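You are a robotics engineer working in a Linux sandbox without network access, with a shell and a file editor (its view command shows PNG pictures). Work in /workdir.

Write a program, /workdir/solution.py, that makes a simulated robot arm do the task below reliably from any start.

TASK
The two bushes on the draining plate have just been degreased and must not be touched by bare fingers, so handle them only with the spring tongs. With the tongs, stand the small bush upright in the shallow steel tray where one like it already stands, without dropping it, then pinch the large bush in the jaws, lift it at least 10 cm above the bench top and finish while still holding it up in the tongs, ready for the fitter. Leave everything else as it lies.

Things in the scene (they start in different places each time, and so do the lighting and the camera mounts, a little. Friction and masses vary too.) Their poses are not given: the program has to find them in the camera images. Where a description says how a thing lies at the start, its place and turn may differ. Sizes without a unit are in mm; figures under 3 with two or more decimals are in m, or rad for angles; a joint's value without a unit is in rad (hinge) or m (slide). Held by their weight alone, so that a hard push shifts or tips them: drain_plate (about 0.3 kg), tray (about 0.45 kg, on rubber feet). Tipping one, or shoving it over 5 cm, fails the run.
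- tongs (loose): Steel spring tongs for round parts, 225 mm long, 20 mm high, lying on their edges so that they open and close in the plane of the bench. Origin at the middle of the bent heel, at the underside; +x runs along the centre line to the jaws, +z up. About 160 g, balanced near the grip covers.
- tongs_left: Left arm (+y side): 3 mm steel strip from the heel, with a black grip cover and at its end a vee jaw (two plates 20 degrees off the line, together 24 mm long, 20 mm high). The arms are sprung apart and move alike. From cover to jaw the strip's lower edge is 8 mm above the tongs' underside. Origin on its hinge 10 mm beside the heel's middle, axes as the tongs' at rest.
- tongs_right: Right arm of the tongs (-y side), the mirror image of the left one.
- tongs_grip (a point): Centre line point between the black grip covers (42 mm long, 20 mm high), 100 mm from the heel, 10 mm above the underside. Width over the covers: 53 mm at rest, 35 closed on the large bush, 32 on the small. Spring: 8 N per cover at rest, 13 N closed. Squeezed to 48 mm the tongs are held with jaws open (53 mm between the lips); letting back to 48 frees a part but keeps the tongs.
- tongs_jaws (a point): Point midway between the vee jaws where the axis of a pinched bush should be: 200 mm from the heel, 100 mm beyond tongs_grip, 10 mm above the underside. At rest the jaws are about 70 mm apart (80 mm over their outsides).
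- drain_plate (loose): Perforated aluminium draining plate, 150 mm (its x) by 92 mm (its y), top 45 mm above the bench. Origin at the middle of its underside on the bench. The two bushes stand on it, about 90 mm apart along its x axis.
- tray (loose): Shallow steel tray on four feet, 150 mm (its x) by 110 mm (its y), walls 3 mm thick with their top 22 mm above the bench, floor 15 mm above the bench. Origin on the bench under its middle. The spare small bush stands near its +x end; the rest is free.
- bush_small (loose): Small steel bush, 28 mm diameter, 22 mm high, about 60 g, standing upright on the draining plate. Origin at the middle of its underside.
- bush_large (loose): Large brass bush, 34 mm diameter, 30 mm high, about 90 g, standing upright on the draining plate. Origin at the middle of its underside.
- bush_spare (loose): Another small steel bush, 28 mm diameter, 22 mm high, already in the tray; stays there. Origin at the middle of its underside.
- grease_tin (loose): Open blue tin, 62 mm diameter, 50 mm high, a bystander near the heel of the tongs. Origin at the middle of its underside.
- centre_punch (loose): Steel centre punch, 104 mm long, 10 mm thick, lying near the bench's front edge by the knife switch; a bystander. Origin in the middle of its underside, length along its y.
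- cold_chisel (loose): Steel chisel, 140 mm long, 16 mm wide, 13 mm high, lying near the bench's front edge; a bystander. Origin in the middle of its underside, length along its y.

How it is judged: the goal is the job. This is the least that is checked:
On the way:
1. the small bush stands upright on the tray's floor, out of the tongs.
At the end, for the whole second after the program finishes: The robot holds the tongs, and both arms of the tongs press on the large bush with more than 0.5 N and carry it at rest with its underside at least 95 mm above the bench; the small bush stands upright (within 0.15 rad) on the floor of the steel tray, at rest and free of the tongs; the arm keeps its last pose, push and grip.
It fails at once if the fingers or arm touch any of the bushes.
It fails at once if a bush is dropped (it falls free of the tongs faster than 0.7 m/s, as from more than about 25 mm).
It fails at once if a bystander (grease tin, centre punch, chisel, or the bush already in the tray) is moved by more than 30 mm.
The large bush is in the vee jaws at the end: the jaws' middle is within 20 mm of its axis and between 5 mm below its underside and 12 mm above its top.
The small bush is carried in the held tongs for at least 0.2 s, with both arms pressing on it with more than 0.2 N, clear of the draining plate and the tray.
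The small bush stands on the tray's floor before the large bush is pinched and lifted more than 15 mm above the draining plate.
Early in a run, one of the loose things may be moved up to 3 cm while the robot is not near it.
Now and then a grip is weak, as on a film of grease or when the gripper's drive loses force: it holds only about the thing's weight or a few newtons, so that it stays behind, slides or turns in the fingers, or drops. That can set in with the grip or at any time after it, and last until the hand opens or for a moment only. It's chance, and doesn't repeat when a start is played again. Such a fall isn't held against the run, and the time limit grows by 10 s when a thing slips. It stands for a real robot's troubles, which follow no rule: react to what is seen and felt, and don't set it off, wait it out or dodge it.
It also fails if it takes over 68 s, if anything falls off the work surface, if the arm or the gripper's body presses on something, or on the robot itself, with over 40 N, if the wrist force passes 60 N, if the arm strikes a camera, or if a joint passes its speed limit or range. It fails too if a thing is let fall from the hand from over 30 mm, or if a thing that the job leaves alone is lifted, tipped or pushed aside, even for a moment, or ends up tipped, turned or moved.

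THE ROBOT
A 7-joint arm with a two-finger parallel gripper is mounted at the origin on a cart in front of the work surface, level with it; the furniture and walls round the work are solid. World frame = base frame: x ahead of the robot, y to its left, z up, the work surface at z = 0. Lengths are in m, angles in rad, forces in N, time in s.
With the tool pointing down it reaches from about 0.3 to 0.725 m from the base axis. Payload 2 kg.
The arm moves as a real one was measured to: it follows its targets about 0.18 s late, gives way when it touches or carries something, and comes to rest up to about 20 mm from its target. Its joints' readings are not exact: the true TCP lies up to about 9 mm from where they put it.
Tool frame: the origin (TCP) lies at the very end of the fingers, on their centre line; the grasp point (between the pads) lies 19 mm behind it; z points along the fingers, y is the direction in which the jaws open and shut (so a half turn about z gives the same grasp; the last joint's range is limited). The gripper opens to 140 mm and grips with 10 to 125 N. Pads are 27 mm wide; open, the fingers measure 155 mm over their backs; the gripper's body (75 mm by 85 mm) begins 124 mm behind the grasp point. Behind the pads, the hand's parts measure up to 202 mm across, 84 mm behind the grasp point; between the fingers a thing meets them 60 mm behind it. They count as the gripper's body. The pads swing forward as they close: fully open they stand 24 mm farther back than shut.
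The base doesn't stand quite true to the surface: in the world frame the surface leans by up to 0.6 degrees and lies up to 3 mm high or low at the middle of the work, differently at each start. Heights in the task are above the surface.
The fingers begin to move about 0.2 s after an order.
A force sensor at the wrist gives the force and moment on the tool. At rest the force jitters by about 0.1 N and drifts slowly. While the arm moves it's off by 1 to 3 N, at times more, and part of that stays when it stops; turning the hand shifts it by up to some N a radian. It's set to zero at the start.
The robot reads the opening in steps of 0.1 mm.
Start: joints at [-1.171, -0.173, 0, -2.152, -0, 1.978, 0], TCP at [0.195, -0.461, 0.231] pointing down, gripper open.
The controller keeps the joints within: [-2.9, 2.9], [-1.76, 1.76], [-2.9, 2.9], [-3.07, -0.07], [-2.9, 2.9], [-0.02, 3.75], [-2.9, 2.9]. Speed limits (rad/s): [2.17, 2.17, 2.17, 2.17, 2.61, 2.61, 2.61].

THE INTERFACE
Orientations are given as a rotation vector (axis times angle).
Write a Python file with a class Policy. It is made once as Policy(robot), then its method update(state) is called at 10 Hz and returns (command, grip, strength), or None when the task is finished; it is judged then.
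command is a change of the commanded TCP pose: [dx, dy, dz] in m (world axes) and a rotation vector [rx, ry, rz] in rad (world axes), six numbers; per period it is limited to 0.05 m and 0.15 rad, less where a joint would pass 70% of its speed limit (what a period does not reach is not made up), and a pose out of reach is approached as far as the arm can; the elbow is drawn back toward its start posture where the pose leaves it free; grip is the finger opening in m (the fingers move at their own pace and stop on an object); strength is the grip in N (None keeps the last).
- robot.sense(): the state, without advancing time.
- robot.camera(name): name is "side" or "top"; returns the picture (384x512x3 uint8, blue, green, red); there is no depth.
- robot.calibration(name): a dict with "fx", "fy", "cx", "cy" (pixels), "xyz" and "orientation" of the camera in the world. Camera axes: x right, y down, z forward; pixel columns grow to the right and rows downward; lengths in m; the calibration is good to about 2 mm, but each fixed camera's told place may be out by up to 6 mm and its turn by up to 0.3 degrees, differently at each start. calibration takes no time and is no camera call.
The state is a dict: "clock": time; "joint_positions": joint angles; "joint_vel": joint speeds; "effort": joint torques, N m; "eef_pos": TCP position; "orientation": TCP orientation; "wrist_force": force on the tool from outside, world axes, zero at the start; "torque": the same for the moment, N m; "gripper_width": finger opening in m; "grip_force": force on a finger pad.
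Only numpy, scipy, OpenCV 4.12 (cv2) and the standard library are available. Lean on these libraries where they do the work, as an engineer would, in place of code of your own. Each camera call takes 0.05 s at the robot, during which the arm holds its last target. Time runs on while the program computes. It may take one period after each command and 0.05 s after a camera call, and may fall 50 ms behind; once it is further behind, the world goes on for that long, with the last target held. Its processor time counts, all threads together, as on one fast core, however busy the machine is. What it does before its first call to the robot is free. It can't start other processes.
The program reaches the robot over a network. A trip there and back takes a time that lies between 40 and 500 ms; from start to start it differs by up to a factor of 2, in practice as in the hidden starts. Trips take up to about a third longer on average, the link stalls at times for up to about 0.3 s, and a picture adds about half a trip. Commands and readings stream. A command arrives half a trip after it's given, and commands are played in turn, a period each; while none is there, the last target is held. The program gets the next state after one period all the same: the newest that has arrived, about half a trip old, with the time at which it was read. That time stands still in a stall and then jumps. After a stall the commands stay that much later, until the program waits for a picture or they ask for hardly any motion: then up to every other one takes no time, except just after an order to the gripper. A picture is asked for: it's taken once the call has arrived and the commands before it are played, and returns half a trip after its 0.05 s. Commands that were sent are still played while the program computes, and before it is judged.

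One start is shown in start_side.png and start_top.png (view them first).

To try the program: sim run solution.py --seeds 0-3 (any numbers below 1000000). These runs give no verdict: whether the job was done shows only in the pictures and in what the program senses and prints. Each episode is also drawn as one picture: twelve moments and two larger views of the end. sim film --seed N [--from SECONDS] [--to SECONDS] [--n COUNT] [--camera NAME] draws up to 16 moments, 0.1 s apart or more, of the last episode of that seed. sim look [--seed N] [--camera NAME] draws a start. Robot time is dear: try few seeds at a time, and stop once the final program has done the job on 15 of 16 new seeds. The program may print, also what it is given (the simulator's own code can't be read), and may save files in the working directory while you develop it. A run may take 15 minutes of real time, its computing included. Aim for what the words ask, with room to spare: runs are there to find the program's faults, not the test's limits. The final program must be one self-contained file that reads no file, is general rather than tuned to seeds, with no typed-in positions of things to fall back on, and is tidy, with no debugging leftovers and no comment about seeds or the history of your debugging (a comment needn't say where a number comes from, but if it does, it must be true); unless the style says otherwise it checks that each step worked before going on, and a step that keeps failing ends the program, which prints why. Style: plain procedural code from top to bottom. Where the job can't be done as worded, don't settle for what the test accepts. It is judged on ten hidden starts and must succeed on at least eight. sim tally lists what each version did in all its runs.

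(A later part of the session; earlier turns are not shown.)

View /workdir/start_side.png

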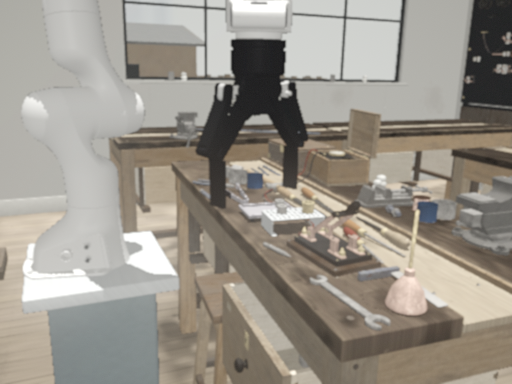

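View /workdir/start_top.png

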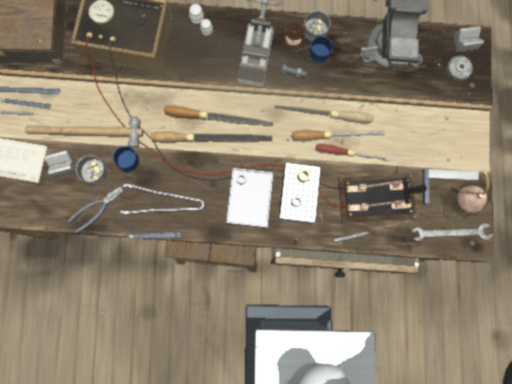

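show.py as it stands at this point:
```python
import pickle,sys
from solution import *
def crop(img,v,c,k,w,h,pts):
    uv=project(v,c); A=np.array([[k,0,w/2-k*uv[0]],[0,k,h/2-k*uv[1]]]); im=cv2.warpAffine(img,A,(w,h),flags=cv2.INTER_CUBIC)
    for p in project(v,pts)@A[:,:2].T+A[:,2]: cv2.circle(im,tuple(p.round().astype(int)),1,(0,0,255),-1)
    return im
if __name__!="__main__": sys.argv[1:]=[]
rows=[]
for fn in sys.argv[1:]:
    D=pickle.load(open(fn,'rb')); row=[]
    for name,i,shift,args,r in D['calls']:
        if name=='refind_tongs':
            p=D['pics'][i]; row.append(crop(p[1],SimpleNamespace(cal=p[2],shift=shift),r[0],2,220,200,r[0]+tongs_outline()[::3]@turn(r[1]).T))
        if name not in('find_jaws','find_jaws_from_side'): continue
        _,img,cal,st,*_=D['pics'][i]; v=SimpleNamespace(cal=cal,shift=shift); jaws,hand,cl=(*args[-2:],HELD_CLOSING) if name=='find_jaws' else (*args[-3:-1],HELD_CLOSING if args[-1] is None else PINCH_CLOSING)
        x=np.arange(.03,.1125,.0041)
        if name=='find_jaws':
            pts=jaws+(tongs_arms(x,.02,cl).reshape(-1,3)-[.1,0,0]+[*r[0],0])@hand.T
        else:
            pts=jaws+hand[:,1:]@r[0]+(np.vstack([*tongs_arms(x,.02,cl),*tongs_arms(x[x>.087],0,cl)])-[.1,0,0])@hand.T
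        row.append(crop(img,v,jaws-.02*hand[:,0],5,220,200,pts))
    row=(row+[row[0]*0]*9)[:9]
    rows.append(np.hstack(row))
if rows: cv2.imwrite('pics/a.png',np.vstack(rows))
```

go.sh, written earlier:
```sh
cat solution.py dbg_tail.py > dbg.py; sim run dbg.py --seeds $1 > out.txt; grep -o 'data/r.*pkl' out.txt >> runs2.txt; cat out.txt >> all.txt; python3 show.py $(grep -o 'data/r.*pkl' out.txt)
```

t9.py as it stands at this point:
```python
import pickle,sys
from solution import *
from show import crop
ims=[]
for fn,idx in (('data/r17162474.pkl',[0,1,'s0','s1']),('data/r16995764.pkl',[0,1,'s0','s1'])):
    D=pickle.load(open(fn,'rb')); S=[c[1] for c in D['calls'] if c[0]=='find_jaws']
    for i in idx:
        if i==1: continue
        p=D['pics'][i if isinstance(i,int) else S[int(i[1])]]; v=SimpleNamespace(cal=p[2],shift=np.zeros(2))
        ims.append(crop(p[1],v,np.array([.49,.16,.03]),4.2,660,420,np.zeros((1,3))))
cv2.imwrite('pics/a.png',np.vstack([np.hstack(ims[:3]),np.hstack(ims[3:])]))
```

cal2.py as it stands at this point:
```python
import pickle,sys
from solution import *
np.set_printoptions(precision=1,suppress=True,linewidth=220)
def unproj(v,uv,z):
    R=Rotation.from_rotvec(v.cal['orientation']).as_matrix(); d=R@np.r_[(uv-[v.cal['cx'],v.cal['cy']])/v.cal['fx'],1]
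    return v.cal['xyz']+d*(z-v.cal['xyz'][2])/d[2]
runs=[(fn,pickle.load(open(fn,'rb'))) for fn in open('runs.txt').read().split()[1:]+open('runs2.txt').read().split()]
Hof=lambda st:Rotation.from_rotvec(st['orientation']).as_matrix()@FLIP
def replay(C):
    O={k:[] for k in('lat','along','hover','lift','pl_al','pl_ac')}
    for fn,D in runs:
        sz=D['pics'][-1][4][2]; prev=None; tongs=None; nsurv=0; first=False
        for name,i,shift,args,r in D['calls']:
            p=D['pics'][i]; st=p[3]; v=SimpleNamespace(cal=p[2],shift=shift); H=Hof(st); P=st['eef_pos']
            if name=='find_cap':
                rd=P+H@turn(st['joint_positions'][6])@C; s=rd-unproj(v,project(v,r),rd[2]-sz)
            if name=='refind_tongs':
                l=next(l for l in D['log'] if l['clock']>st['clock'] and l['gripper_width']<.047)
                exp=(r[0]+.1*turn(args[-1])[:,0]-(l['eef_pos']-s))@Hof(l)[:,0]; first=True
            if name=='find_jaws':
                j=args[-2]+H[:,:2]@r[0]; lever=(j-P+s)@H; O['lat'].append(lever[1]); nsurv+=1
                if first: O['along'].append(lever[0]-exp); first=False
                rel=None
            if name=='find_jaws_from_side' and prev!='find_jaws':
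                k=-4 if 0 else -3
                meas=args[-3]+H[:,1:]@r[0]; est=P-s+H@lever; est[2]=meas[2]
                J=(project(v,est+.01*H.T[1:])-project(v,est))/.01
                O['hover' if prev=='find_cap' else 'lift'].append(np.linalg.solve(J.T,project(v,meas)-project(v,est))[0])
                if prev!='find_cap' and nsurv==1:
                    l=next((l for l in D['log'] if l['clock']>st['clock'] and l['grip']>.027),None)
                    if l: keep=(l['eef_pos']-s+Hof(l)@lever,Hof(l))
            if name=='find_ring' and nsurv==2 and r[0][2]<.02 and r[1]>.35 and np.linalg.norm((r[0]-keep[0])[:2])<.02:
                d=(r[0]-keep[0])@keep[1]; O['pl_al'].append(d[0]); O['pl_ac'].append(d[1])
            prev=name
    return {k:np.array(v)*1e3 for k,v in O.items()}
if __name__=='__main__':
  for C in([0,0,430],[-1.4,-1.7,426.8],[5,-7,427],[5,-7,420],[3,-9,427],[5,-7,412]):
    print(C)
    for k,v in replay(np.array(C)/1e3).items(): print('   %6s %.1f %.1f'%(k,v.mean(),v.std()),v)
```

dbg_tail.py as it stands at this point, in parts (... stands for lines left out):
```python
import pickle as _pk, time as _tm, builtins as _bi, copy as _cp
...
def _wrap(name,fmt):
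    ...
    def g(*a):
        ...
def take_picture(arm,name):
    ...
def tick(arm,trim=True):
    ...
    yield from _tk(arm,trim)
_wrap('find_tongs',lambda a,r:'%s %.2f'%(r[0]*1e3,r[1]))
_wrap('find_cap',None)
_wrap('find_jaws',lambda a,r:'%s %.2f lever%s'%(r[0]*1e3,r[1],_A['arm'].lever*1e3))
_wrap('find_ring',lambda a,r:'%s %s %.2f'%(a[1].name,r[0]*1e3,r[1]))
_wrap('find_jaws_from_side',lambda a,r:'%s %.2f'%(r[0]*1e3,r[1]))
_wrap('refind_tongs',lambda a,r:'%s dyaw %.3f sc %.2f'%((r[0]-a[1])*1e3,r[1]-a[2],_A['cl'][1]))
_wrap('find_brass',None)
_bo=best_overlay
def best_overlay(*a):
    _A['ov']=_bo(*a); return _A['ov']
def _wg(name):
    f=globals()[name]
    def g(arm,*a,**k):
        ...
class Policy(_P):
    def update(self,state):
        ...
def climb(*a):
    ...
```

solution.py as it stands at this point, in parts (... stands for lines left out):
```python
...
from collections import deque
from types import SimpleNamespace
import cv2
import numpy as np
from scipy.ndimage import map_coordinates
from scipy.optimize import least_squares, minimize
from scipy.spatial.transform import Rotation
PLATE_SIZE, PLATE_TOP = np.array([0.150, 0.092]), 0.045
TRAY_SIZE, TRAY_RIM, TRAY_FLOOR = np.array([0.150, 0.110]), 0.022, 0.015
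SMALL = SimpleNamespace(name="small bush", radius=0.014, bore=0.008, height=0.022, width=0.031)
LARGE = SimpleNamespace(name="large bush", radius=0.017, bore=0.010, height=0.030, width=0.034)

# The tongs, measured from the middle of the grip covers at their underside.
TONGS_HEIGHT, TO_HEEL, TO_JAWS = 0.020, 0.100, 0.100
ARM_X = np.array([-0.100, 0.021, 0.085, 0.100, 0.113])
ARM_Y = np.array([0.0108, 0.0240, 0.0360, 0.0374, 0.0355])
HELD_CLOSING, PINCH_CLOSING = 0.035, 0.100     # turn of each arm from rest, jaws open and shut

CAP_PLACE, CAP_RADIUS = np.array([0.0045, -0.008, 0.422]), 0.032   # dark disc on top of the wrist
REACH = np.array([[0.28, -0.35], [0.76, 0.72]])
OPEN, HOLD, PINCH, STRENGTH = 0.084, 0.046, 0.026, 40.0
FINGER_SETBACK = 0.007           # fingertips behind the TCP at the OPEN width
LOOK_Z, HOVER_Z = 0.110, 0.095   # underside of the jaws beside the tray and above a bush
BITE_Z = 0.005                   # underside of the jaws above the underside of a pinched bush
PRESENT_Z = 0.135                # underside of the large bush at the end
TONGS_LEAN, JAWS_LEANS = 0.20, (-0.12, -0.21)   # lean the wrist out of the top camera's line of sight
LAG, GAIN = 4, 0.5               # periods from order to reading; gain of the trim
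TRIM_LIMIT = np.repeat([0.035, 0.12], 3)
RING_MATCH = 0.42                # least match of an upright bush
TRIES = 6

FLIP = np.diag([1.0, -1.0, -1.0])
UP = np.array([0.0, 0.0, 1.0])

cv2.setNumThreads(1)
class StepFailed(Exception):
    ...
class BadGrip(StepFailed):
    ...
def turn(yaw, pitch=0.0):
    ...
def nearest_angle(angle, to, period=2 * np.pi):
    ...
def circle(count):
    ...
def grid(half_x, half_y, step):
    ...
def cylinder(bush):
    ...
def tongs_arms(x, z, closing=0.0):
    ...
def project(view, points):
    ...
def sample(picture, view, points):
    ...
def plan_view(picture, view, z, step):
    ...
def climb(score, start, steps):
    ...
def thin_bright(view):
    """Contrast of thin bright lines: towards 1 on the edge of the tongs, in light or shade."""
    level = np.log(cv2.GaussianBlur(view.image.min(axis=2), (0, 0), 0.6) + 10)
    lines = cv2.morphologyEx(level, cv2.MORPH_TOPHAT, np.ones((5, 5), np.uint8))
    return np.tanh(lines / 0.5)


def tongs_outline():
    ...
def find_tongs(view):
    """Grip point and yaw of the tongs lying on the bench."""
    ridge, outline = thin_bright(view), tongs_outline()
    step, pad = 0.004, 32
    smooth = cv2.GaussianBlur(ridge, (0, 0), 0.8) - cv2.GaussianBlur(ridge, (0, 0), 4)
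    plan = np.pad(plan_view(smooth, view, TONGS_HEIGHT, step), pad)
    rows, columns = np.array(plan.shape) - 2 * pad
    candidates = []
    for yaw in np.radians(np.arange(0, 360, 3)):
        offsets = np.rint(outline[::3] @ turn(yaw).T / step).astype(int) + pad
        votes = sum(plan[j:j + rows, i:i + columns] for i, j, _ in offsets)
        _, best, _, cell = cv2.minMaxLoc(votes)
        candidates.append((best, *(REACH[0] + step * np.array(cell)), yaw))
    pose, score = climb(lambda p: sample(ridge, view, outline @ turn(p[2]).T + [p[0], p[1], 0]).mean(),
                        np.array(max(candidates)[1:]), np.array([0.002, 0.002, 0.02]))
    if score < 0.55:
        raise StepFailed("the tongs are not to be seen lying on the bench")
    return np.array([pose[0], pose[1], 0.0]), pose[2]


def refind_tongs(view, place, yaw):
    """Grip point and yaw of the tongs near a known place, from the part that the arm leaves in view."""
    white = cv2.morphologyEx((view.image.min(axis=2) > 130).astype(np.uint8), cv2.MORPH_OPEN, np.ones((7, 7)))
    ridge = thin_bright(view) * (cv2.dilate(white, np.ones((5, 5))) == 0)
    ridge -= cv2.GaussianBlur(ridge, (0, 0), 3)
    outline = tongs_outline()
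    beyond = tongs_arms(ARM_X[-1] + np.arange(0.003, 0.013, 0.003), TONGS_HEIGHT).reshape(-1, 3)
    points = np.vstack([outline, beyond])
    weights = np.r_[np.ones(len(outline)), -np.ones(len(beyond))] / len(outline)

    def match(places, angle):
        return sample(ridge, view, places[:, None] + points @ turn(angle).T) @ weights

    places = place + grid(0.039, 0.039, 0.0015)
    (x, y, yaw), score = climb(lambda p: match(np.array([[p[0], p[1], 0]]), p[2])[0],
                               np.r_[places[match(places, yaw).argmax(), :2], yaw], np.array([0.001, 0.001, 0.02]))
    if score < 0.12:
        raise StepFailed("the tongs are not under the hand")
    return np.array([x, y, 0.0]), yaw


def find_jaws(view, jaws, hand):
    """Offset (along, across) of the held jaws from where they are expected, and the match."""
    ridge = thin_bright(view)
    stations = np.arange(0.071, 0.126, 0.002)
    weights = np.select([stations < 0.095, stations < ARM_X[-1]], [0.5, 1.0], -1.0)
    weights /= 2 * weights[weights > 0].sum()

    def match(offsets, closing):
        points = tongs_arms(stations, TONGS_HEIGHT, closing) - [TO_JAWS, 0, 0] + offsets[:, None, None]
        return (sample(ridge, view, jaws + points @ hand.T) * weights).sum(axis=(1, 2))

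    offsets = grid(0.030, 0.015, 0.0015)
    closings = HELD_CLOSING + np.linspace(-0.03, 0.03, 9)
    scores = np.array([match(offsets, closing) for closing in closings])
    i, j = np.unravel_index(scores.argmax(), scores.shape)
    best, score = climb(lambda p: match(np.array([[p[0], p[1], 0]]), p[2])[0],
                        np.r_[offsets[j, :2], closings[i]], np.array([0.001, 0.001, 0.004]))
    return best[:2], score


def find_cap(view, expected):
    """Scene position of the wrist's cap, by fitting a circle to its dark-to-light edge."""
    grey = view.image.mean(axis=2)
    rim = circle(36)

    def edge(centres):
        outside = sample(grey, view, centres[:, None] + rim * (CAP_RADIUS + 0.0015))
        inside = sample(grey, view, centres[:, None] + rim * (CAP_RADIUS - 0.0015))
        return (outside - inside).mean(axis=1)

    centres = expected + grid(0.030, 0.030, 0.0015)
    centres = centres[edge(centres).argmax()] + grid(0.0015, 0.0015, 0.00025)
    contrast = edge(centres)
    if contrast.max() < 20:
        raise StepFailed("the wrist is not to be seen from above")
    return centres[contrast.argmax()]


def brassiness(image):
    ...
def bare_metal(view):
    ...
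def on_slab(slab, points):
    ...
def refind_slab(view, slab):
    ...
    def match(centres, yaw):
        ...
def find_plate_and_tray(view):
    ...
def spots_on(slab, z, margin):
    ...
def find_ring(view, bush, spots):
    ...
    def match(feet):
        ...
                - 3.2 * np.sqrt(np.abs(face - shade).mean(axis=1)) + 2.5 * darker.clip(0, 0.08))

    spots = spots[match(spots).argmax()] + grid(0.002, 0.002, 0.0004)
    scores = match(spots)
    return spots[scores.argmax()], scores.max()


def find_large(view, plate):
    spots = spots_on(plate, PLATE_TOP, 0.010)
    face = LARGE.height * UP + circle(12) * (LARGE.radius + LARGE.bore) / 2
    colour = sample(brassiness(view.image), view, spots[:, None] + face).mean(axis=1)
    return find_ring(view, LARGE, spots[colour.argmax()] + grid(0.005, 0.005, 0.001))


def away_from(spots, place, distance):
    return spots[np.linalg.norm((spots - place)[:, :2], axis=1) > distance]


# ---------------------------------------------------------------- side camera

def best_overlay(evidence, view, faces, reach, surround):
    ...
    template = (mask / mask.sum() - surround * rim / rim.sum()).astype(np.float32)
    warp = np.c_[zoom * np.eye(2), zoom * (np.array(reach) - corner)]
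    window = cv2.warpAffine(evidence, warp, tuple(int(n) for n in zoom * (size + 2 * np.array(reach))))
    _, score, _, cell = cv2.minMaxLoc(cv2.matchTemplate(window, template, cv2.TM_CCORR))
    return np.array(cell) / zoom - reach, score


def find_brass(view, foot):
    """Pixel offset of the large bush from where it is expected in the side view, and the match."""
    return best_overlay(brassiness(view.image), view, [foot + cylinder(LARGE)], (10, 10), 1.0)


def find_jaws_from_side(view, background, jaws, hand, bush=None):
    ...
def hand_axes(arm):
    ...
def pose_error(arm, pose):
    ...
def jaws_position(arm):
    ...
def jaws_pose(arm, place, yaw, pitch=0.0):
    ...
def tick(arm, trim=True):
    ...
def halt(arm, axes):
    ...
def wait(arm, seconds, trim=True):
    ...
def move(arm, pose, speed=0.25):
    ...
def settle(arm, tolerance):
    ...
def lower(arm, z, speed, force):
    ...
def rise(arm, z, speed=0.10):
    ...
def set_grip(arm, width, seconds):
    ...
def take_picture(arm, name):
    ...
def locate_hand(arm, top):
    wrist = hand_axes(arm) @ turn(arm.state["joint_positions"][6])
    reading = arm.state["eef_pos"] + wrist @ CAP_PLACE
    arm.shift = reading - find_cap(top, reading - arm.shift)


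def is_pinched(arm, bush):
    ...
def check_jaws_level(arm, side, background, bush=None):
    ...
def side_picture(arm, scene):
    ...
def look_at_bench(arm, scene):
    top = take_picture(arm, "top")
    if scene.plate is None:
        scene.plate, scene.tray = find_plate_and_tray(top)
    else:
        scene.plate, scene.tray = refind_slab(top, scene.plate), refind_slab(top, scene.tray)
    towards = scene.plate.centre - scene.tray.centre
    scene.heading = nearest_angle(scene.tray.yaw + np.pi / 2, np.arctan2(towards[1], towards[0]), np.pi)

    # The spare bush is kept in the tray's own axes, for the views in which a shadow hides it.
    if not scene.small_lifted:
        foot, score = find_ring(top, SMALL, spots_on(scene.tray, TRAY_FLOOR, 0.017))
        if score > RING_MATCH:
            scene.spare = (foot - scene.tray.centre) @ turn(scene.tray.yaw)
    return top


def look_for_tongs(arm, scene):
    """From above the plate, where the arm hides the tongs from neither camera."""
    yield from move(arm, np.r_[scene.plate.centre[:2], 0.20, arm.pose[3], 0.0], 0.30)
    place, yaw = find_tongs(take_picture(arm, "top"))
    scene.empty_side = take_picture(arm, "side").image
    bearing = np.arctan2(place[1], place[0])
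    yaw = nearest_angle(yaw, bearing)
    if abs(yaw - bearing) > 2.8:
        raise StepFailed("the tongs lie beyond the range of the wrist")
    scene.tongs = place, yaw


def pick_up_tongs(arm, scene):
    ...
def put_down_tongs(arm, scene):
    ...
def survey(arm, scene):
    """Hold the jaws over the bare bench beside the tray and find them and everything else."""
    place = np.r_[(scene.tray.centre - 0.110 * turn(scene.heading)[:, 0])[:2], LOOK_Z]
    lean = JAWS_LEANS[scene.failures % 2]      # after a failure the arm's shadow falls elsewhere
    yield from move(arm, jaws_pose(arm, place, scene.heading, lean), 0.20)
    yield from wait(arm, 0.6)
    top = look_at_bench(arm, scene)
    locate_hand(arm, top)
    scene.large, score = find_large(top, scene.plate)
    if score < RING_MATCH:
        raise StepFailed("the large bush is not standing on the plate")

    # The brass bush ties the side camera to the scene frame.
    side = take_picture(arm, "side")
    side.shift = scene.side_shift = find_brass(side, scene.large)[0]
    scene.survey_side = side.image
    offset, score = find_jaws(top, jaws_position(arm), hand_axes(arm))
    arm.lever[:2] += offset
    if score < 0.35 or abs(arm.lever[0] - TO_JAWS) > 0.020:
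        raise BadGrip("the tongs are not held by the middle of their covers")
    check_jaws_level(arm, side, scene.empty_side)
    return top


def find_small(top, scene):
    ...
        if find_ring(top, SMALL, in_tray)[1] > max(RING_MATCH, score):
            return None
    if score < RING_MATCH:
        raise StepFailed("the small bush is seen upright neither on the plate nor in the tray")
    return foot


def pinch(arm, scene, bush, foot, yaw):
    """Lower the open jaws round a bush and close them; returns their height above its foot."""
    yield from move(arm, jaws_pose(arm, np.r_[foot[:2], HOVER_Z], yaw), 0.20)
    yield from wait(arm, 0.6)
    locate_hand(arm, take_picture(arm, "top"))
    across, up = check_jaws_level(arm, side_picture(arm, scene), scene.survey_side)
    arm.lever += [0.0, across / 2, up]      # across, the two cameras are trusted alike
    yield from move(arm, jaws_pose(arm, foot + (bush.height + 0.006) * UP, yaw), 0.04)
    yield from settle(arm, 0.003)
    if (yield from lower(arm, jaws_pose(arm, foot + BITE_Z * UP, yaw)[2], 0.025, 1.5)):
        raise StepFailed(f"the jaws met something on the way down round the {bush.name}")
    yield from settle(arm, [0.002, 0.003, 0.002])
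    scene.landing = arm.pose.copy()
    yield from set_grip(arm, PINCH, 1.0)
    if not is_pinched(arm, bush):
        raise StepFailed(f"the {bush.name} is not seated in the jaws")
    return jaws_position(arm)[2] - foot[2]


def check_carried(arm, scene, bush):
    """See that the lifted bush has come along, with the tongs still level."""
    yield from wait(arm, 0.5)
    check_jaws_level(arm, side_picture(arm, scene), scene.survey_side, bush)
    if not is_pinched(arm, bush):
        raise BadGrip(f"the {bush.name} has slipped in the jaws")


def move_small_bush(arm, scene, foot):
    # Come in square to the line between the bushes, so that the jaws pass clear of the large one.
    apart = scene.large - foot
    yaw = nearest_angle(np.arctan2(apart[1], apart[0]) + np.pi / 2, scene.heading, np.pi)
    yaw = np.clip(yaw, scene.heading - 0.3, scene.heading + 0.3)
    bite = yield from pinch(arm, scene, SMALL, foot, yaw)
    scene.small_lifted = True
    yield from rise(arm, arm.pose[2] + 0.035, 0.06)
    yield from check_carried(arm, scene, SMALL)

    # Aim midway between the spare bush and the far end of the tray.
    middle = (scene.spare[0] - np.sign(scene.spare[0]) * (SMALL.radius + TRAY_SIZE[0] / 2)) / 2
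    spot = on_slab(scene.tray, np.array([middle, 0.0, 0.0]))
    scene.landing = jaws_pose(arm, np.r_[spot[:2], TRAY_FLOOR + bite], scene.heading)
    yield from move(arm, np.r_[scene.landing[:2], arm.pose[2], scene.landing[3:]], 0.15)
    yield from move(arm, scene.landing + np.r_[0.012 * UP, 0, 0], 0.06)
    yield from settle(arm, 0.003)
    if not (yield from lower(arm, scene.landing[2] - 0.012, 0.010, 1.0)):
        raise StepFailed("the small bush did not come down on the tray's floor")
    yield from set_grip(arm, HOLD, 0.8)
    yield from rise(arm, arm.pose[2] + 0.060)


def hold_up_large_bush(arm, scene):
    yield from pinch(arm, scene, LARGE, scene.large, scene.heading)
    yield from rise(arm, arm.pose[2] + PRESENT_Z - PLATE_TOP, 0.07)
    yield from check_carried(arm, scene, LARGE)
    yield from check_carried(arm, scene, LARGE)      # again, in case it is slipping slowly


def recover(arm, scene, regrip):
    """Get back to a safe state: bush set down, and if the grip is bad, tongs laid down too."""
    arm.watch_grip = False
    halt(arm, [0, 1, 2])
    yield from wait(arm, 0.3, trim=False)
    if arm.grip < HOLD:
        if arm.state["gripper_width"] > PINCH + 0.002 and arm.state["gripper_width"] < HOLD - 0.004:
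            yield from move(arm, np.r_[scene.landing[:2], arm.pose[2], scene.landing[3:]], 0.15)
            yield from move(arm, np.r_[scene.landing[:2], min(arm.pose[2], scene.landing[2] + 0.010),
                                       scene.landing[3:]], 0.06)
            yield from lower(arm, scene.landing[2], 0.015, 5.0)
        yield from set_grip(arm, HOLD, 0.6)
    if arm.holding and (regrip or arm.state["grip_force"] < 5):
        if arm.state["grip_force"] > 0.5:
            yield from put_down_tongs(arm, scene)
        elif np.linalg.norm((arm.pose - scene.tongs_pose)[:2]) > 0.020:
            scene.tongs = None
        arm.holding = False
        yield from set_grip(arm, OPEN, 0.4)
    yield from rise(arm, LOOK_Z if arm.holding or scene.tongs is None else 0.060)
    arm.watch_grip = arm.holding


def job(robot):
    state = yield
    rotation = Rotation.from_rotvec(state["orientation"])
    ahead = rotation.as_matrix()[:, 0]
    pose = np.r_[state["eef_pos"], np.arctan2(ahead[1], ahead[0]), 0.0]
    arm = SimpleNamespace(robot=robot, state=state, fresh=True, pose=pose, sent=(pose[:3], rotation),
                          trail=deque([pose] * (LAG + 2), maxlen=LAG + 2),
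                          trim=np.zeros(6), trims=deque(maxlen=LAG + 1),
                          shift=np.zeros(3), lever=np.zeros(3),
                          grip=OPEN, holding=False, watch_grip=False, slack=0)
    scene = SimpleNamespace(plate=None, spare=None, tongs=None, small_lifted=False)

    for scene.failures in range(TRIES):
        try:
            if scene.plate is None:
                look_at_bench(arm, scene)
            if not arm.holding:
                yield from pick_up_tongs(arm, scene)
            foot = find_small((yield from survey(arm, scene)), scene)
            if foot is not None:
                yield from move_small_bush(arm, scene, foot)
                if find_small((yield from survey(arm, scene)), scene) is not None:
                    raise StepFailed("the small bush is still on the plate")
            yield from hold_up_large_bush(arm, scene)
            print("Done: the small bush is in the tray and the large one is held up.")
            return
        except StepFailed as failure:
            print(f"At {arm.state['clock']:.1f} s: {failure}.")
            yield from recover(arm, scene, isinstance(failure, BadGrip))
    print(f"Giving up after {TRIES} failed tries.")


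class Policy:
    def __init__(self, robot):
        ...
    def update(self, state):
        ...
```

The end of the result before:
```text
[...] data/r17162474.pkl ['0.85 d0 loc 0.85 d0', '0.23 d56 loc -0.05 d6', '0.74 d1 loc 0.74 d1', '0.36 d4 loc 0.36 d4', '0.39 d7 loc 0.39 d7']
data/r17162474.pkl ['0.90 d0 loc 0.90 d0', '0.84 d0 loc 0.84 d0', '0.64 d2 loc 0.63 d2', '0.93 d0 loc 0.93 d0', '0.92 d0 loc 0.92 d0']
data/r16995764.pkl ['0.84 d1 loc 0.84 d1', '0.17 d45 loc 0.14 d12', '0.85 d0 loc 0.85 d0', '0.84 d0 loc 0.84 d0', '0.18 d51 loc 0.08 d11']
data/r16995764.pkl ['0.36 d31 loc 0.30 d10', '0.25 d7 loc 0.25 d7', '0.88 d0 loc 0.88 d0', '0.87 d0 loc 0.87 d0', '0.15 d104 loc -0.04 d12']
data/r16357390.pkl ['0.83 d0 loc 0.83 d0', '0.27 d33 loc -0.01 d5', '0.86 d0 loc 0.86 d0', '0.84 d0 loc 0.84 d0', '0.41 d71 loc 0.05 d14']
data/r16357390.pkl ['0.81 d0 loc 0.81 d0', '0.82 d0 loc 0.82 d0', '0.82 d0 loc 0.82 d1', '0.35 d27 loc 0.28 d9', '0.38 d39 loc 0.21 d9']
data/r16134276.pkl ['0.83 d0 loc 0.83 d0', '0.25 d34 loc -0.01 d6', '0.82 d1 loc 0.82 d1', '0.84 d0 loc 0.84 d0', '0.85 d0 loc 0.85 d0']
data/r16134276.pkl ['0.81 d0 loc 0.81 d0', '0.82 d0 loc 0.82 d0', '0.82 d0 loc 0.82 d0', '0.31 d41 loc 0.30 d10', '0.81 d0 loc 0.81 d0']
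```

```bash
cd /workdir; cat > cal3.py <<'E'
import pickle,sys
from solution import *
from show import crop
np.set_printoptions(precision=1,suppress=True,linewidth=220)
V=lambda im,c:SimpleNamespace(image=im.astype(np.float32),cal=c,shift=np.zeros(2))
Hof=lambda st:Rotation.from_rotvec(st['orientation']).as_matrix()@FLIP
obs=[]
for fn in open('runs2.txt').read().split():
    D=pickle.load(open(fn,'rb'))
    for name,i,shift,args,r in D['calls']:
        if name=='find_cap':
            p=D['pics'][i]; v=V(p[1],p[2]); obs.append((v,v.image.mean(2),r,Hof(p[3])@turn(p[3]['joint_positions'][6]),p))
            if fn=='data/r17162474.pkl': print(p[3]['clock'],p[3]['joint_vel']*1e3,Rotation.from_matrix(Hof(p[3])).as_euler('ZYX')*1e3)
obs=obs[::2]
def total(x,ret=False):
    rim=circle(36)@Rotation.from_rotvec([x[0],x[1],0]).as_matrix().T; o=[];C=[]
    for v,g,c,W,p in obs:
        cs=c+grid(.005,.005,.0005); r=rim@W.T
        e=(sample(g,v,cs[:,None]+r*(x[2]+.0015))-sample(g,v,cs[:,None]+r*(x[2]-.0015))).mean(1); o.append(e.max());C.append((cs[e.argmax()],r))
    return (np.array(o),C) if ret else np.mean(o)
print(total([0,0,.032])); x,s=climb(total,np.array([0,0,.032]),np.array([.1,.1,.001])); print(x*1e3,s)
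o,C=total(x,True); print(o)
ims=[crop(ob[4][1],ob[0],c,6,300,300,c+r*x[2]) for ob,(c,r) in list(zip(obs,C))[-18:]]
cv2.imwrite('pics/a.png',np.vstack([np.hstack(ims[i:i+6]) for i in(0,6,12)]))
E
python3 cal3.py
```

View /workdir/pics/a.png

```text
5.4083 [ 135.4    3.3 -122.6    0.6  111.5   -1.     0.8] [-1411.   -204.3     7.3]
12.8 [  5.8  -1.1 -30.9  -7.9 -27.2  -0.8  24.4] [-1652.3  -118.9    -4.6]
14.9417 [  5.   42.   -9.   55.2  -0.8 -17.9   0.8] [-1641.9  -208.2    -1.2]
22.7833 [ 37.7  68.1 -31.4 103.4 -34.1 -68.3  61.4] [-1401.8  -185.6    -4.9]
30.3667 [ 13.2  -9.8  -7.7  -0.7 -51.6 -22.7  75.3] [-1634.6  -111.1    -9.6]
32.5167 [ -0.9  35.6  -0.5  48.8  -0.3 -17.1  -1.3] [-1647.9  -208.9     0. ]
40.625 [  41.5   70.   -51.6  120.7  -68.8 -113.5   84.9] [-1367.7  -175.2    -5.6]
48.1833 [ 11.3 -13.5   0.7   0.7 -43.7 -23.2  68.8] [-1639.2  -111.4    -9.7]
50.3167 [  2.8  30.9  -1.2  44.3  -0.6 -19.4  -2.3] [-1649.1  -209.     -0. ]
53.175 [-93.4 -10.7  62.6   1.3   0.3  -2.4  -0.8] [-1844.2   -10.5    -3.5]
47.920742
[ 18.5 158.   33.3] 53.79851150512695
[45.3 63.8 59.2 55.1 53.5 50.1 49.9 49.  42.2 65.6 61.5 50.3 50.4 54.1 65.1 62.7 46.6 51.5 43.6 67.  59.3 46.5 47.3 41.9 45.7 61.  60.4 57.7]
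```

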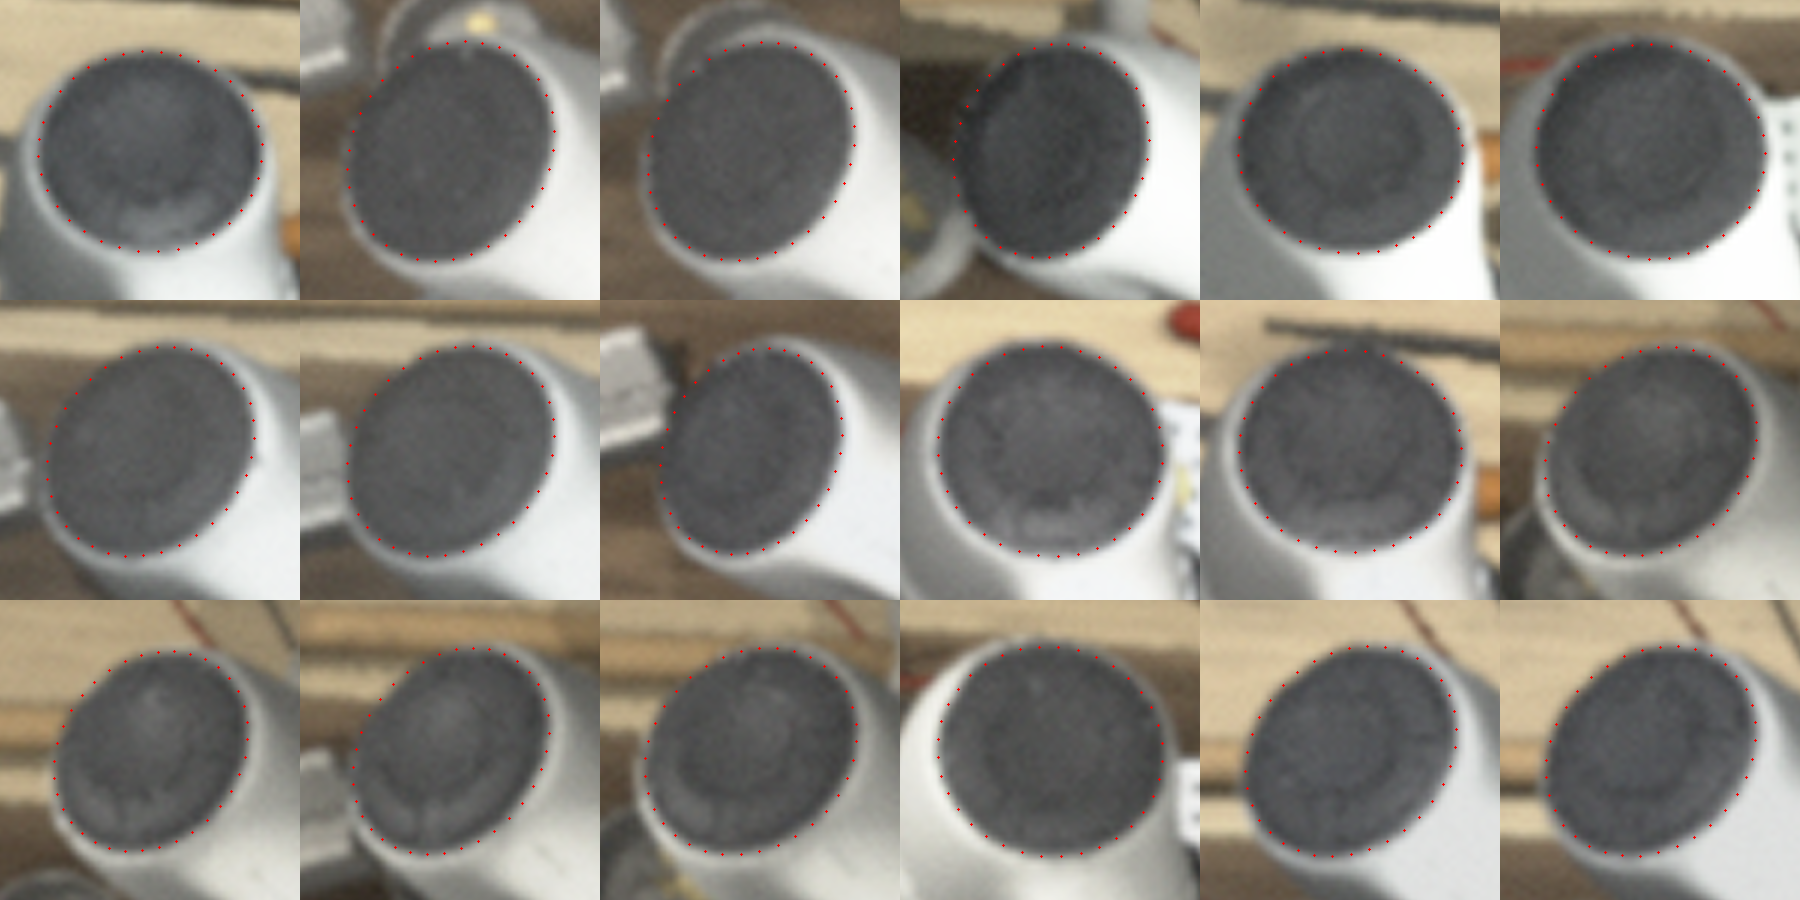

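```bash
cd /workdir; python3 - <<'E'
s=open('solution.py').read()
def between(a,b,new):
    global s
    i=s.index(a); j=s.index(b,i); s=s[:i]+new+s[j:]
def rep(a,b):
    global s
    assert a in s,a
    s=s.replace(a,b)
between('CAP_PLACE, CAP','REACH =','''# The dark disc on top of the wrist, from the TCP in the axes of the link that carries it.
CAP_PLACE, CAP_RADIUS, CAP_TILT = np.array([0.0045, -0.008, 0.422]), 0.0333, 0.16

''')
rep('def find_cap(view, expected):','def find_cap(view, expected, wrist):')
rep('    rim = circle(36)\n','    rim = circle(36) @ (wrist @ turn(0.0, CAP_TILT)).T\n')
rep('find_cap(top, reading - arm.shift)','find_cap(top, reading - arm.shift, wrist)')
rep('''    lines = cv2.morphologyEx(level, cv2.MORPH_TOPHAT, np.ones((5, 5), np.uint8))
    return np.tanh(lines / 0.5)''','''    return cv2.morphologyEx(level, cv2.MORPH_TOPHAT, np.ones((5, 5), np.uint8))''')
rep('"""Contrast of thin bright lines: towards 1 on the edge of the tongs, in light or shade."""','"""Relative contrast of thin bright lines, such as the upper edge of the tongs."""')
rep('ridge, outline = thin_bright(view), tongs_outline()','ridge, outline = np.tanh(2 * thin_bright(view)), tongs_outline()')
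rep('ridge = thin_bright(view) * (cv2','ridge = np.tanh(2 * thin_bright(view)) * (cv2')
rep('''    ridge = thin_bright(view)
    stations = np.arange(0.071, 0.126, 0.002)
    weights = np.select([stations < 0.095, stations < ARM_X[-1]], [0.5, 1.0], -1.0)''','''    ridge = ((thin_bright(view) - 0.06) / 0.24).clip(0, 1)      # steel in shade counts in full
    stations = np.arange(0.071, 0.128, 0.002)
    weights = np.select([stations < 0.095, stations < ARM_X[-1] + 0.001], [0.5, 1.0], -1.0)''')
open('solution.py','w').write(s)
E
cat > cal4.py <<'E'
import pickle,sys
import cal2
from cal2 import *
V=lambda im,c:SimpleNamespace(image=im.astype(np.float32),cal=c,shift=np.zeros(2))
for fn,D in runs:
    for k,(name,i,shift,args,r) in enumerate(D['calls']):
        p=D['pics'][i]
        if name=='find_cap': D['calls'][k]=(name,i,shift,args,find_cap(V(p[1],p[2]),r,Hof(p[3])@turn(p[3]['joint_positions'][6])))
        if name=='find_jaws': D['calls'][k]=(name,i,shift,args,find_jaws(V(p[1],p[2]),*args[-2:]))
W=dict(lat=.6,along=.6,hover=.6,lift=0,pl_al=1,pl_ac=.6)
o=least_squares(lambda C:np.concatenate([W[k]*v for k,v in replay(C/1e3).items()]),[4.5,-8,422.],loss='soft_l1',f_scale=2,diff_step=1e-3)
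print(o.x)
for k,v in replay(o.x/1e3).items(): print('   %6s %.1f %.1f'%(k,v.mean(),v.std()),v)
E
sed -i 's/turn(args\[-1\])\[:,0\]/turn(args[-1])[:,0]/' cal2.py; python3 cal4.py
```

```text
Traceback (most recent call last):
  File "/workdir/cal4.py", line 11, in <module>
    o=least_squares(lambda C:np.concatenate([W[k]*v for k,v in replay(C/1e3).items()]),[4.5,-8,422.],loss='soft_l1',f_scale=2,diff_step=1e-3)
ValueError: could not broadcast input array from shape (121,) into shape (123,)
```

```bash
cd /workdir; sed -i 's/np.linalg.norm((r\[0\]-keep\[0\])\[:2\])<.02:/np.linalg.norm((r[0]-keep[0])[:2])<.03 and "2474" not in fn:/; s/r\[1\]>.35 and/r[1]>.4 and/' cal2.py; python3 cal4.py
```

```text
[  9.3  -7.  412.7]
      lat -0.3 1.6 [-0.6 -1.4 -1.4 -2.7 -0.5  0.2  0.2 -0.9  0.8 -1.4 -0.5 -4.1 -4.8 -1.6  0.   0.9 -0.9 -0.8  0.2  1.7  1.7  1.7  2.4  0.3  0.9  0.5  1.1  1.7  0.7 -0.2 -1.9]
    along 0.1 3.4 [ 1.1 -1.5  0.8 -1.9  2.8  0.2 -2.3 -2.2  1.   1.  11.   0.7  0.1 -3.1 -3.5 -4.4  2.7]
    hover 0.3 1.8 [-2.5 -0.1  2.4  1.5  2.5  0.9 -2.9  1.9 -2.1  2.7  1.1 -2.1 -2.2 -0.8 -1.1 -0.8 -0.5  0.5  1.4 -0.4  2.7  1.1  2.8]
     lift 1.1 4.0 [ -0.1  -9.    3.5   1.7   4.1   2.8  -1.1  -0.3  -0.7   5.6   1.8   4.5  -2.1   4.7   4.7   1.9 -10.7  -6.7   2.7   0.9   0.8   2.4   5.6   4.8   1.4   1.8   3.2   2.5]
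    pl_al 0.6 2.2 [ 6.1  0.5  0.1  0.3  0.5 -2.2 -2.3 -1.2  0.6  1.6  2.2]
    pl_ac 0.6 3.1 [-4.7  5.2  0.4  2.3 -1.6  5.8 -3.1 -1.2  2.9  0.4  0.4]
```

```bash
cd /workdir; python3 - <<'E'
s=open('solution.py').read()
def between(a,b,new):
    global s
    i=s.index(a); j=s.index(b,i); s=s[:i]+new+s[j:]
def rep(a,b):
    global s
    assert a in s,a
    s=s.replace(a,b)
rep("np.array([0.0045, -0.008, 0.422])","np.array([0.009, -0.007, 0.413])")
between("RING_MATCH =","TRIES =","FAINT, LIKELY, CLEAR = 0.16, 0.43, 0.55         # grades of match for the top of an upright bush\n")
rep("LOOK_Z, HOVER_Z = 0.110, 0.095   # underside of the jaws beside the tray and above a bush","HOVER_Z, LOOK_Z = 0.095, 0.110   # underside of the jaws above a bush, and beside the tray")
rep("TONGS_LEAN, JAWS_LEANS = 0.20, (-0.12, -0.21)   # lean","TONGS_LEAN, JAWS_LEAN = 0.20, -0.12             # lean")
between("def find_large(","def away_from(",'''def find_brass_from_top(view, plate):
    """Roughly where the large bush stands, by its colour."""
    spots = spots_on(plate, PLATE_TOP, 0.010)
    face = LARGE.height * UP + circle(12) * (LARGE.radius + LARGE.bore) / 2
    return spots[sample(brassiness(view.image), view, spots[:, None] + face).mean(axis=1).argmax()]


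def sighting(slab, foot, score):
    return SimpleNamespace(foot=foot, local=(foot - slab.centre) @ turn(slab.yaw), score=score)


def find_bush(view, bush, slab, spots, last):
    """Sighting of a bush on the plate or in the tray, or None.

    A shadow's edge across a bush spoils the match. An earlier, better sighting is then kept,
    as long as something like a ring is still there.
    """
    seen = sighting(slab, *find_ring(view, bush, spots))
    if seen.score > CLEAR:
        return seen
    if last is not None:
        foot = on_slab(slab, last.local)
        moved = seen.score > LIKELY and np.linalg.norm(seen.foot - foot) > 0.012
        if not moved and last.score > seen.score and find_ring(view, bush, foot + grid(0.008, 0.008, 0.001))[1] > FAINT:
            return sighting(slab, foot, last.score)
    return seen if seen.score > LIKELY else None


''')
rep("def find_brass(view","def find_brass_from_side(view")
between("    # The spare bush is kept","def look_for_tongs",'''    brass = find_brass_from_top(top, scene.plate)
    on_plate = away_from(spots_on(scene.plate, PLATE_TOP, 0.012), brass, 0.035)
    in_tray = spots_on(scene.tray, TRAY_FLOOR, 0.017)
    scene.large = find_bush(top, LARGE, scene.plate, brass + grid(0.005, 0.005, 0.001), scene.large)
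    scene.small = find_bush(top, SMALL, scene.plate, on_plate, scene.small)
    if scene.small_lifted:
        scene.placed = find_bush(top, SMALL, scene.tray, away_from(in_tray, scene.spare.foot, 0.026), scene.placed)
    else:
        scene.spare = find_bush(top, SMALL, scene.tray, in_tray, scene.spare)
    return top


def small_is_in_tray(scene):
    return scene.placed is not None and (scene.small is None or scene.placed.score > scene.small.score)


''')
between("    place = np.r_[(scene.tray.centre - 0.110","    # The brass bush ties",'''    place = np.r_[(scene.tray.centre - 0.110 * turn(scene.heading)[:, 0])[:2], LOOK_Z]
    place += np.array([-0.025, 0.0, 0.030]) * (scene.failures % 3)     # moves the arm's shadow for a new try
    yield from move(arm, jaws_pose(arm, place, scene.heading, JAWS_LEAN), 0.20)
    yield from wait(arm, 0.6)
    top = look_at_bench(arm, scene)
    locate_hand(arm, top)
    if scene.large is None:
        raise StepFailed("the large bush is not seen upright on the plate")

''')
rep("find_brass(side, scene.large)","find_brass_from_side(side, scene.large.foot)")
rep("score < 0.35 or","score < 0.5 or")
between("    return top\n\n\ndef find_small","def pinch(","\n\n")
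between("def move_small_bush(","    yaw = nearest_angle(np.arctan2(apart",'''def move_small_bush(arm, scene):
    if scene.small is None:
        raise StepFailed("the small bush is seen upright neither on the plate nor in the tray")
    if scene.spare is None:
        raise StepFailed("the spare bush is not seen in the tray")
    foot, scene.small = scene.small.foot, None

    # Come in square to the line between the bushes, so that the jaws pass clear of the large one.
    apart = scene.large.foot - foot
''')
between("    middle = (scene.spare[0]","    yield from move(arm, np.r_[scene.landing[:2], arm.pose[2]","""    spare = scene.spare.local[0]
    middle = (spare - np.sign(spare) * (SMALL.radius + TRAY_SIZE[0] / 2)) / 2
    spot = on_slab(scene.tray, np.array([middle, 0.0, TRAY_FLOOR - TRAY_RIM]))
    scene.landing = jaws_pose(arm, spot + bite * UP, scene.heading)
""")
rep("    yield from rise(arm, arm.pose[2] + 0.060)\n","    scene.placed = sighting(scene.tray, spot, CLEAR)\n    yield from rise(arm, arm.pose[2] + 0.060)\n")
rep("    yield from pinch(arm, scene, LARGE, scene.large, scene.heading)","    foot, scene.large = scene.large.foot, None\n    yield from pinch(arm, scene, LARGE, foot, scene.heading)")
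rep("plate=None, spare=None, tongs=None, small_lifted=False)","plate=None, tongs=None, large=None, small=None, spare=None, placed=None,\n                            small_lifted=False)")
between("            foot = find_small(","            yield from hold_up",'''            yield from survey(arm, scene)
            if not small_is_in_tray(scene):
                yield from move_small_bush(arm, scene)
                yield from survey(arm, scene)
                if not small_is_in_tray(scene):
                    raise StepFailed("the small bush is not seen upright in the tray")
''')
open('solution.py','w').write(s)
t=open('dbg_tail.py').read()
t=t.replace("_wrap('find_brass',None)","_wrap('find_brass_from_side',None)").replace("r[1]>.55)","r[1]>.55) and not(name=='find_ring' and (r[1]>.55 or r[1]<.3))")
t=t.replace("_P=Policy","""_lb=look_at_bench
def look_at_bench(arm,scene):
    r=_lb(arm,scene); print('  %.1f look'%arm.state['clock'],*['%s%s %.2f'%(k,v.foot[:2]*1e3,v.score) for k in('large','small','spare','placed') for v in [getattr(scene,k)] if v]); return r
_P=Policy""")
open('dbg_tail.py','w').write(t)
E
sh go.sh 23,25-29; grep -v -E "set_grip|lower.*False" out.txt
```

```text
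seed 23: stopped at 68.00 s: out of time (68.0 s, 0.87 s of it while the program computed)
  peaks (forces smoothed over 0.04 s; joint_speed as a share of its limit): {'wrist_N': 9.78, 'joint_speed': 0.45}
  printed:
      0.1 look large[500.6   6.2] 0.77 small[436.8  22.2] 0.85 spare[524.8 196.3] 0.90
      2.5 find_tongs [545.5 390.3   0. ] 4.89
      5.4 refind_tongs [ 1.7 -1.5  0. ] dyaw -0.017 sc 0.22
      9.0 lower 1.9s True jaws [544.5 386.9  -1.4] w84.0 f2.6 dF [ 0.9 -2.1  5.7]
      13.0 find_ring small bush [433.7  24.6  45. ] 0.40
      13.0 find_ring small bush [433.9  24.8  45. ] 0.40
      13.0 look large[500.5   6.1] 0.71 small[436.9  21.8] 0.85 spare[524.7 196.6] 0.89
      13.2 find_jaws [-2.   0.8] 0.88 lever[100.    0.    2.2]
      13.2 find_jaws_from_side [-0.  -2.4] 0.57
      15.9 find_jaws_from_side [ 4.1 -3.5] 0.71
      21.6 find_jaws_from_side [-4.5 17.3] 0.41
    At 21.6 s: the tongs have turned in the fingers.
      33.6 refind_tongs [ 2.9 -1.5  0. ] dyaw 0.002 sc 0.23
      37.3 lower 2.1s True jaws [548.6 386.1  -6.9] w84.0 f3.7 dF [ 2.  -4.3  6.8]
      41.4 find_ring small bush [513.9 170.4  15. ] 0.42
      41.4 look large[501.2   5.6] 0.76 small[439.9  18.8] 0.85 spare[524.7 196.6] 0.89
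      41.8 find_jaws [-3.9  1.5] 0.85 lever[100.    0.1  -0.6]
      41.8 find_jaws_from_side [ 4.1 -4. ] 0.75
      44.4 find_jaws_from_side [ 4.2 -3.5] 0.70
      50.0 find_jaws_from_side [-7.4 19.5] 0.44
    At 50.0 s: the tongs have turned in the fingers.
      61.9 refind_tongs [ 2.6 -3.2  0. ] dyaw 0.030 sc 0.23
      65.6 lower 2.1s True jaws [550.5 382.8  -6.9] w84.0 f3.1 dF [ 1.7 -3.9  6.3]
    data/r17553815.pkl
seed 25: ran (46.26 s, 1.02 s of it while the program computed)
  peaks (forces smoothed over 0.04 s; joint_speed as a share of its limit): {'wrist_N': 6.32, 'joint_speed': 0.56}
  printed:
      0.1 look large[438.3  24.2] 0.90 small[510.1  33. ] 0.77 spare[510.4 177.2] 0.77
      2.8 find_tongs [474.6 386.8   0. ] 1.26
      6.6 refind_tongs [ 15.6 -13.3   0. ] dyaw -0.002 sc 0.21
      10.3 lower 2.1s True jaws [488.6 372.3  -4.1] w84.0 f2.5 dF [-1.5  1.3  4.9]
      16.7 look large[439.3  23.7] 0.93 small[511.1  33.3] 0.73 spare[510.1 177.1] 0.93
      16.9 find_jaws [-2.8  0.4] 0.96 lever[100.   -0.   -1.2]
      16.9 find_jaws_from_side [ 0.2 -6.4] 0.63
      19.6 find_jaws_from_side [-1.7 -3.3] 0.77
      25.6 find_jaws_from_side [ 0.8 -0.9] 0.75
      30.5 lower 1.8s True jaws [440.  183.6  18.5] w30.1 f39.5 dF [ 0.5 -0.1  1.7]
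      34.5 look large[440.   23.8] 0.81 spare[510.1 177.1] 0.93 placed[439.  178.4] 0.84
      34.8 find_jaws [0.  1.8] 0.97 lever[97.2 -0.5 -4.5]
      34.8 find_jaws_from_side [ 0.5 -4.1] 0.64
      37.5 find_jaws_from_side [0.  0.7] 0.81
      44.2 find_jaws_from_side [-0.1 -2.1] 0.74
      44.9 find_jaws_from_side [-0.1 -3.4] 0.73
    Done: the small bush is in the tray and the large one is held up.
    data/r17509045.pkl
    END w33.1 f40.2
seed 26: ran (47.03 s, 0.9 s of it while the program computed)
  peaks (forces smoothed over 0.04 s; joint_speed as a share of its limit): {'wrist_N': 7.4, 'joint_speed': 0.42}
  printed:
      0.1 look large[535.3  32.2] 0.75 small[480.8  14.1] 0.57 spare[573.4 199.7] 0.60
      2.9 find_tongs [524.8 427.8   0. ] 5.16
      6.0 refind_tongs [19.4 11.6  0. ] dyaw -0.007 sc 0.20
      9.8 lower 2.1s True jaws [545.  440.7  -6.6] w84.0 f3.2 dF [ 0.7 -2.8  5.8]
      14.0 look large[535.5  31.9] 0.75 small[480.7  14.3] 0.62 spare[579.5 200.6] 0.69
      14.2 find_jaws [2.2 3.5] 0.97 lever[100.   -0.2  -1.5]
      14.2 find_jaws_from_side [-0.9 -0.8] 0.55
      17.2 find_jaws_from_side [ 2.7 -1.7] 0.66
      23.0 find_jaws_from_side [ 6.4 -7.2] 0.60
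      28.4 lower 1.8s True jaws [511.5 215.2  19.1] w31.6 f37.3 dF [ 0.1 -0.6  2. ]
      32.5 look large[535.   32.1] 0.78 spare[579.5 200.6] 0.69 placed[517.8 211.4] 0.70
      32.8 find_jaws [-1.   0.4] 0.97 lever[102.2   4.7  -3.2]
      32.8 find_jaws_from_side [-1.8  0.9] 0.60
      35.6 find_jaws_from_side [ 2.3 -0.1] 0.61
      41.2 settle 2.6s None jaws [535.6  32.3  48.2] w46.1 f10.7 dF [-0.3  0.1  0.7]
      45.0 find_jaws_from_side [ 7.6 -1.8] 0.69
      45.7 find_jaws_from_side [ 6.9 -1.7] 0.69
    Done: the small bush is in the tray and the large one is held up.
    data/r17533880.pkl
    END w34.6 f37.6
seed 27: ran (41.71 s, 0.74 s of it while the program computed)
  peaks (forces smoothed over 0.04 s; joint_speed as a share of its limit): {'wrist_N': 4.83, 'joint_speed': 0.45}
  printed:
      0.1 look large[516.5  20. ] 0.87 small[452.3  24.2] 0.78 spare[541.7 202.3] 0.68
      2.7 find_tongs [558.3 371.5   0. ] 4.83
      5.5 refind_tongs [ 1.  -1.9  0. ] dyaw -0.011 sc 0.24
      8.9 lower 1.7s True jaws [556.9 367.5   0.5] w84.0 f4.8 dF [ 1.9 -3.6  8.1]
      12.7 look large[516.7  19.5] 0.90 small[452.2  24.4] 0.78 spare[541.9 202.2] 0.72
      12.9 find_jaws [9.  3.9] 0.96 lever[100.   -0.1  -1.8]
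      12.9 find_jaws_from_side [-3.4  0.1] 0.68
      15.4 find_jaws_from_side [-3.6  0.9] 0.80
      21.3 find_jaws_from_side [-0.1  2.1] 0.72
      26.2 lower 1.6s True jaws [474.6 189.7  21.6] w30.4 f39.4 dF [ 0.3 -0.4  1.3]
      30.1 look large[516.9  19.5] 0.88 spare[541.9 202.2] 0.72 placed[477.8 194.1] 0.84
      30.3 find_jaws [-3.1 -0.8] 0.96 lever[109.1   2.   -0.9]
      30.3 find_jaws_from_side [ 1.7 -0.9] 0.65
      33.0 find_jaws_from_side [-3.   0.8] 0.71
      39.8 find_jaws_from_side [5.9 0.4] 0.70
      40.4 find_jaws_from_side [ 6.7 -1. ] 0.69
    Done: the small bush is in the tray and the large one is held up.
    data/r17498251.pkl
    END w33.5 f38.8
seed 28: ran (42.18 s, 0.64 s of it while the program computed)
  peaks (forces smoothed over 0.04 s; joint_speed as a share of its limit): {'wrist_N': 8.55, 'joint_speed': 0.38}
  printed:
      0.1 look large[507.9  60.1] 0.80 small[462.6  20.6] 0.79 spare[571.5 199.6] 0.82
      2.7 find_tongs [488.8 452.4   0. ] 5.08
      5.8 refind_tongs [-17.7  13.1   0. ] dyaw -0.010 sc 0.23
      9.2 lower 1.9s True jaws [468.9 462.9  -0.3] w84.0 f3.3 dF [ 1.6 -2.6  6.7]
      13.2 look large[507.8  60.2] 0.85 small[462.9  20. ] 0.78 spare[571.3 199.7] 0.80
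      13.4 find_jaws [2.2 2.7] 0.93 lever[100.    0.   -0.3]
      13.4 find_jaws_from_side [-2.8 -0.6] 0.66
      16.2 find_jaws_from_side [-1.   0.2] 0.76
      21.9 find_jaws_from_side [ 1.  -0.2] 0.83
      26.6 lower 1.6s True jaws [504.3 183.8  20.7] w30.6 f39.7 dF [ 0.1 -0.3  1.8]
      30.6 look large[507.5  60.4] 0.83 spare[571.3 199.7] 0.80 placed[510.2 184.8] 0.74
      30.8 find_jaws [2.9 2.3] 0.96 lever[102.2   2.2  -0.2]
      30.8 find_jaws_from_side [-1.9 -0.6] 0.63
      33.3 find_jaws_from_side [-3.3 -0.4] 0.73
      40.2 find_jaws_from_side [2.4 2.6] 0.69
      40.8 find_jaws_from_side [3.2 1.8] 0.69
    Done: the small bush is in the tray and the large one is held up.
    data/r17635683.pkl
    END w33.6 f38.7
seed 29: ran (42.74 s, 0.6 s of it while the program computed)
  peaks (forces smoothed over 0.04 s; joint_speed as a share of its limit): {'wrist_N': 10.26, 'joint_speed': 0.52}
  printed:
      0.1 look large[529.3  23.1] 0.94 small[452.2  10.8] 0.68 spare[501.4 150.6] 0.69
      2.8 find_tongs [485.4 397.3   0. ] 4.69
      5.7 refind_tongs [-8.6 27.   0. ] dyaw -0.012 sc 0.19
      9.5 lower 2.2s True jaws [475.1 423.1  -5. ] w84.0 f5.3 dF [ 1.6 -1.5  9.3]
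      13.5 look large[529.6  22.9] 0.95 small[452.2  10.8] 0.72 spare[500.6 151. ] 0.77
      13.7 find_jaws [1.7 4.1] 0.97 lever[100.    0.    2.1]
      13.7 find_jaws_from_side [-4.3 -3.6] 0.60
      16.5 find_jaws_from_side [ 0.1 -5.4] 0.79
      22.2 find_jaws_from_side [ 2.4 -1.7] 0.76
      27.2 lower 1.9s True jaws [433.8 180.4  17.8] w30.8 f40.3 dF [ 0.2 -0.3  1.7]
      31.2 look large[529.5  22.9] 0.94 spare[500.6 151. ] 0.77 placed[431.3 177.5] 0.86
      31.4 find_jaws [ 2.3 -0.7] 0.97 lever[101.6   4.2  -3.3]
      31.4 find_jaws_from_side [-2.4  1.7] 0.61
      34.1 find_jaws_from_side [-1.6  1.5] 0.72
      40.8 find_jaws_from_side [ 6.  -0.5] 0.66
      41.4 find_jaws_from_side [6.  0.2] 0.66
    Done: the small bush is in the tray and the large one is held up.
    data/r17655357.pkl
    END w33.7 f39.1
seed 23 drawn, picture: /workdir/pics/film_37_23.png
seed 25 drawn, picture: /workdir/pics/film_37_25.png
seed 26 drawn, picture: /workdir/pics/film_37_26.png
seed 27 drawn, picture: /workdir/pics/film_37_27.png
seed 28 drawn, picture: /workdir/pics/film_37_28.png
seed 29 drawn, picture: /workdir/pics/film_37_29.png
6 run
```

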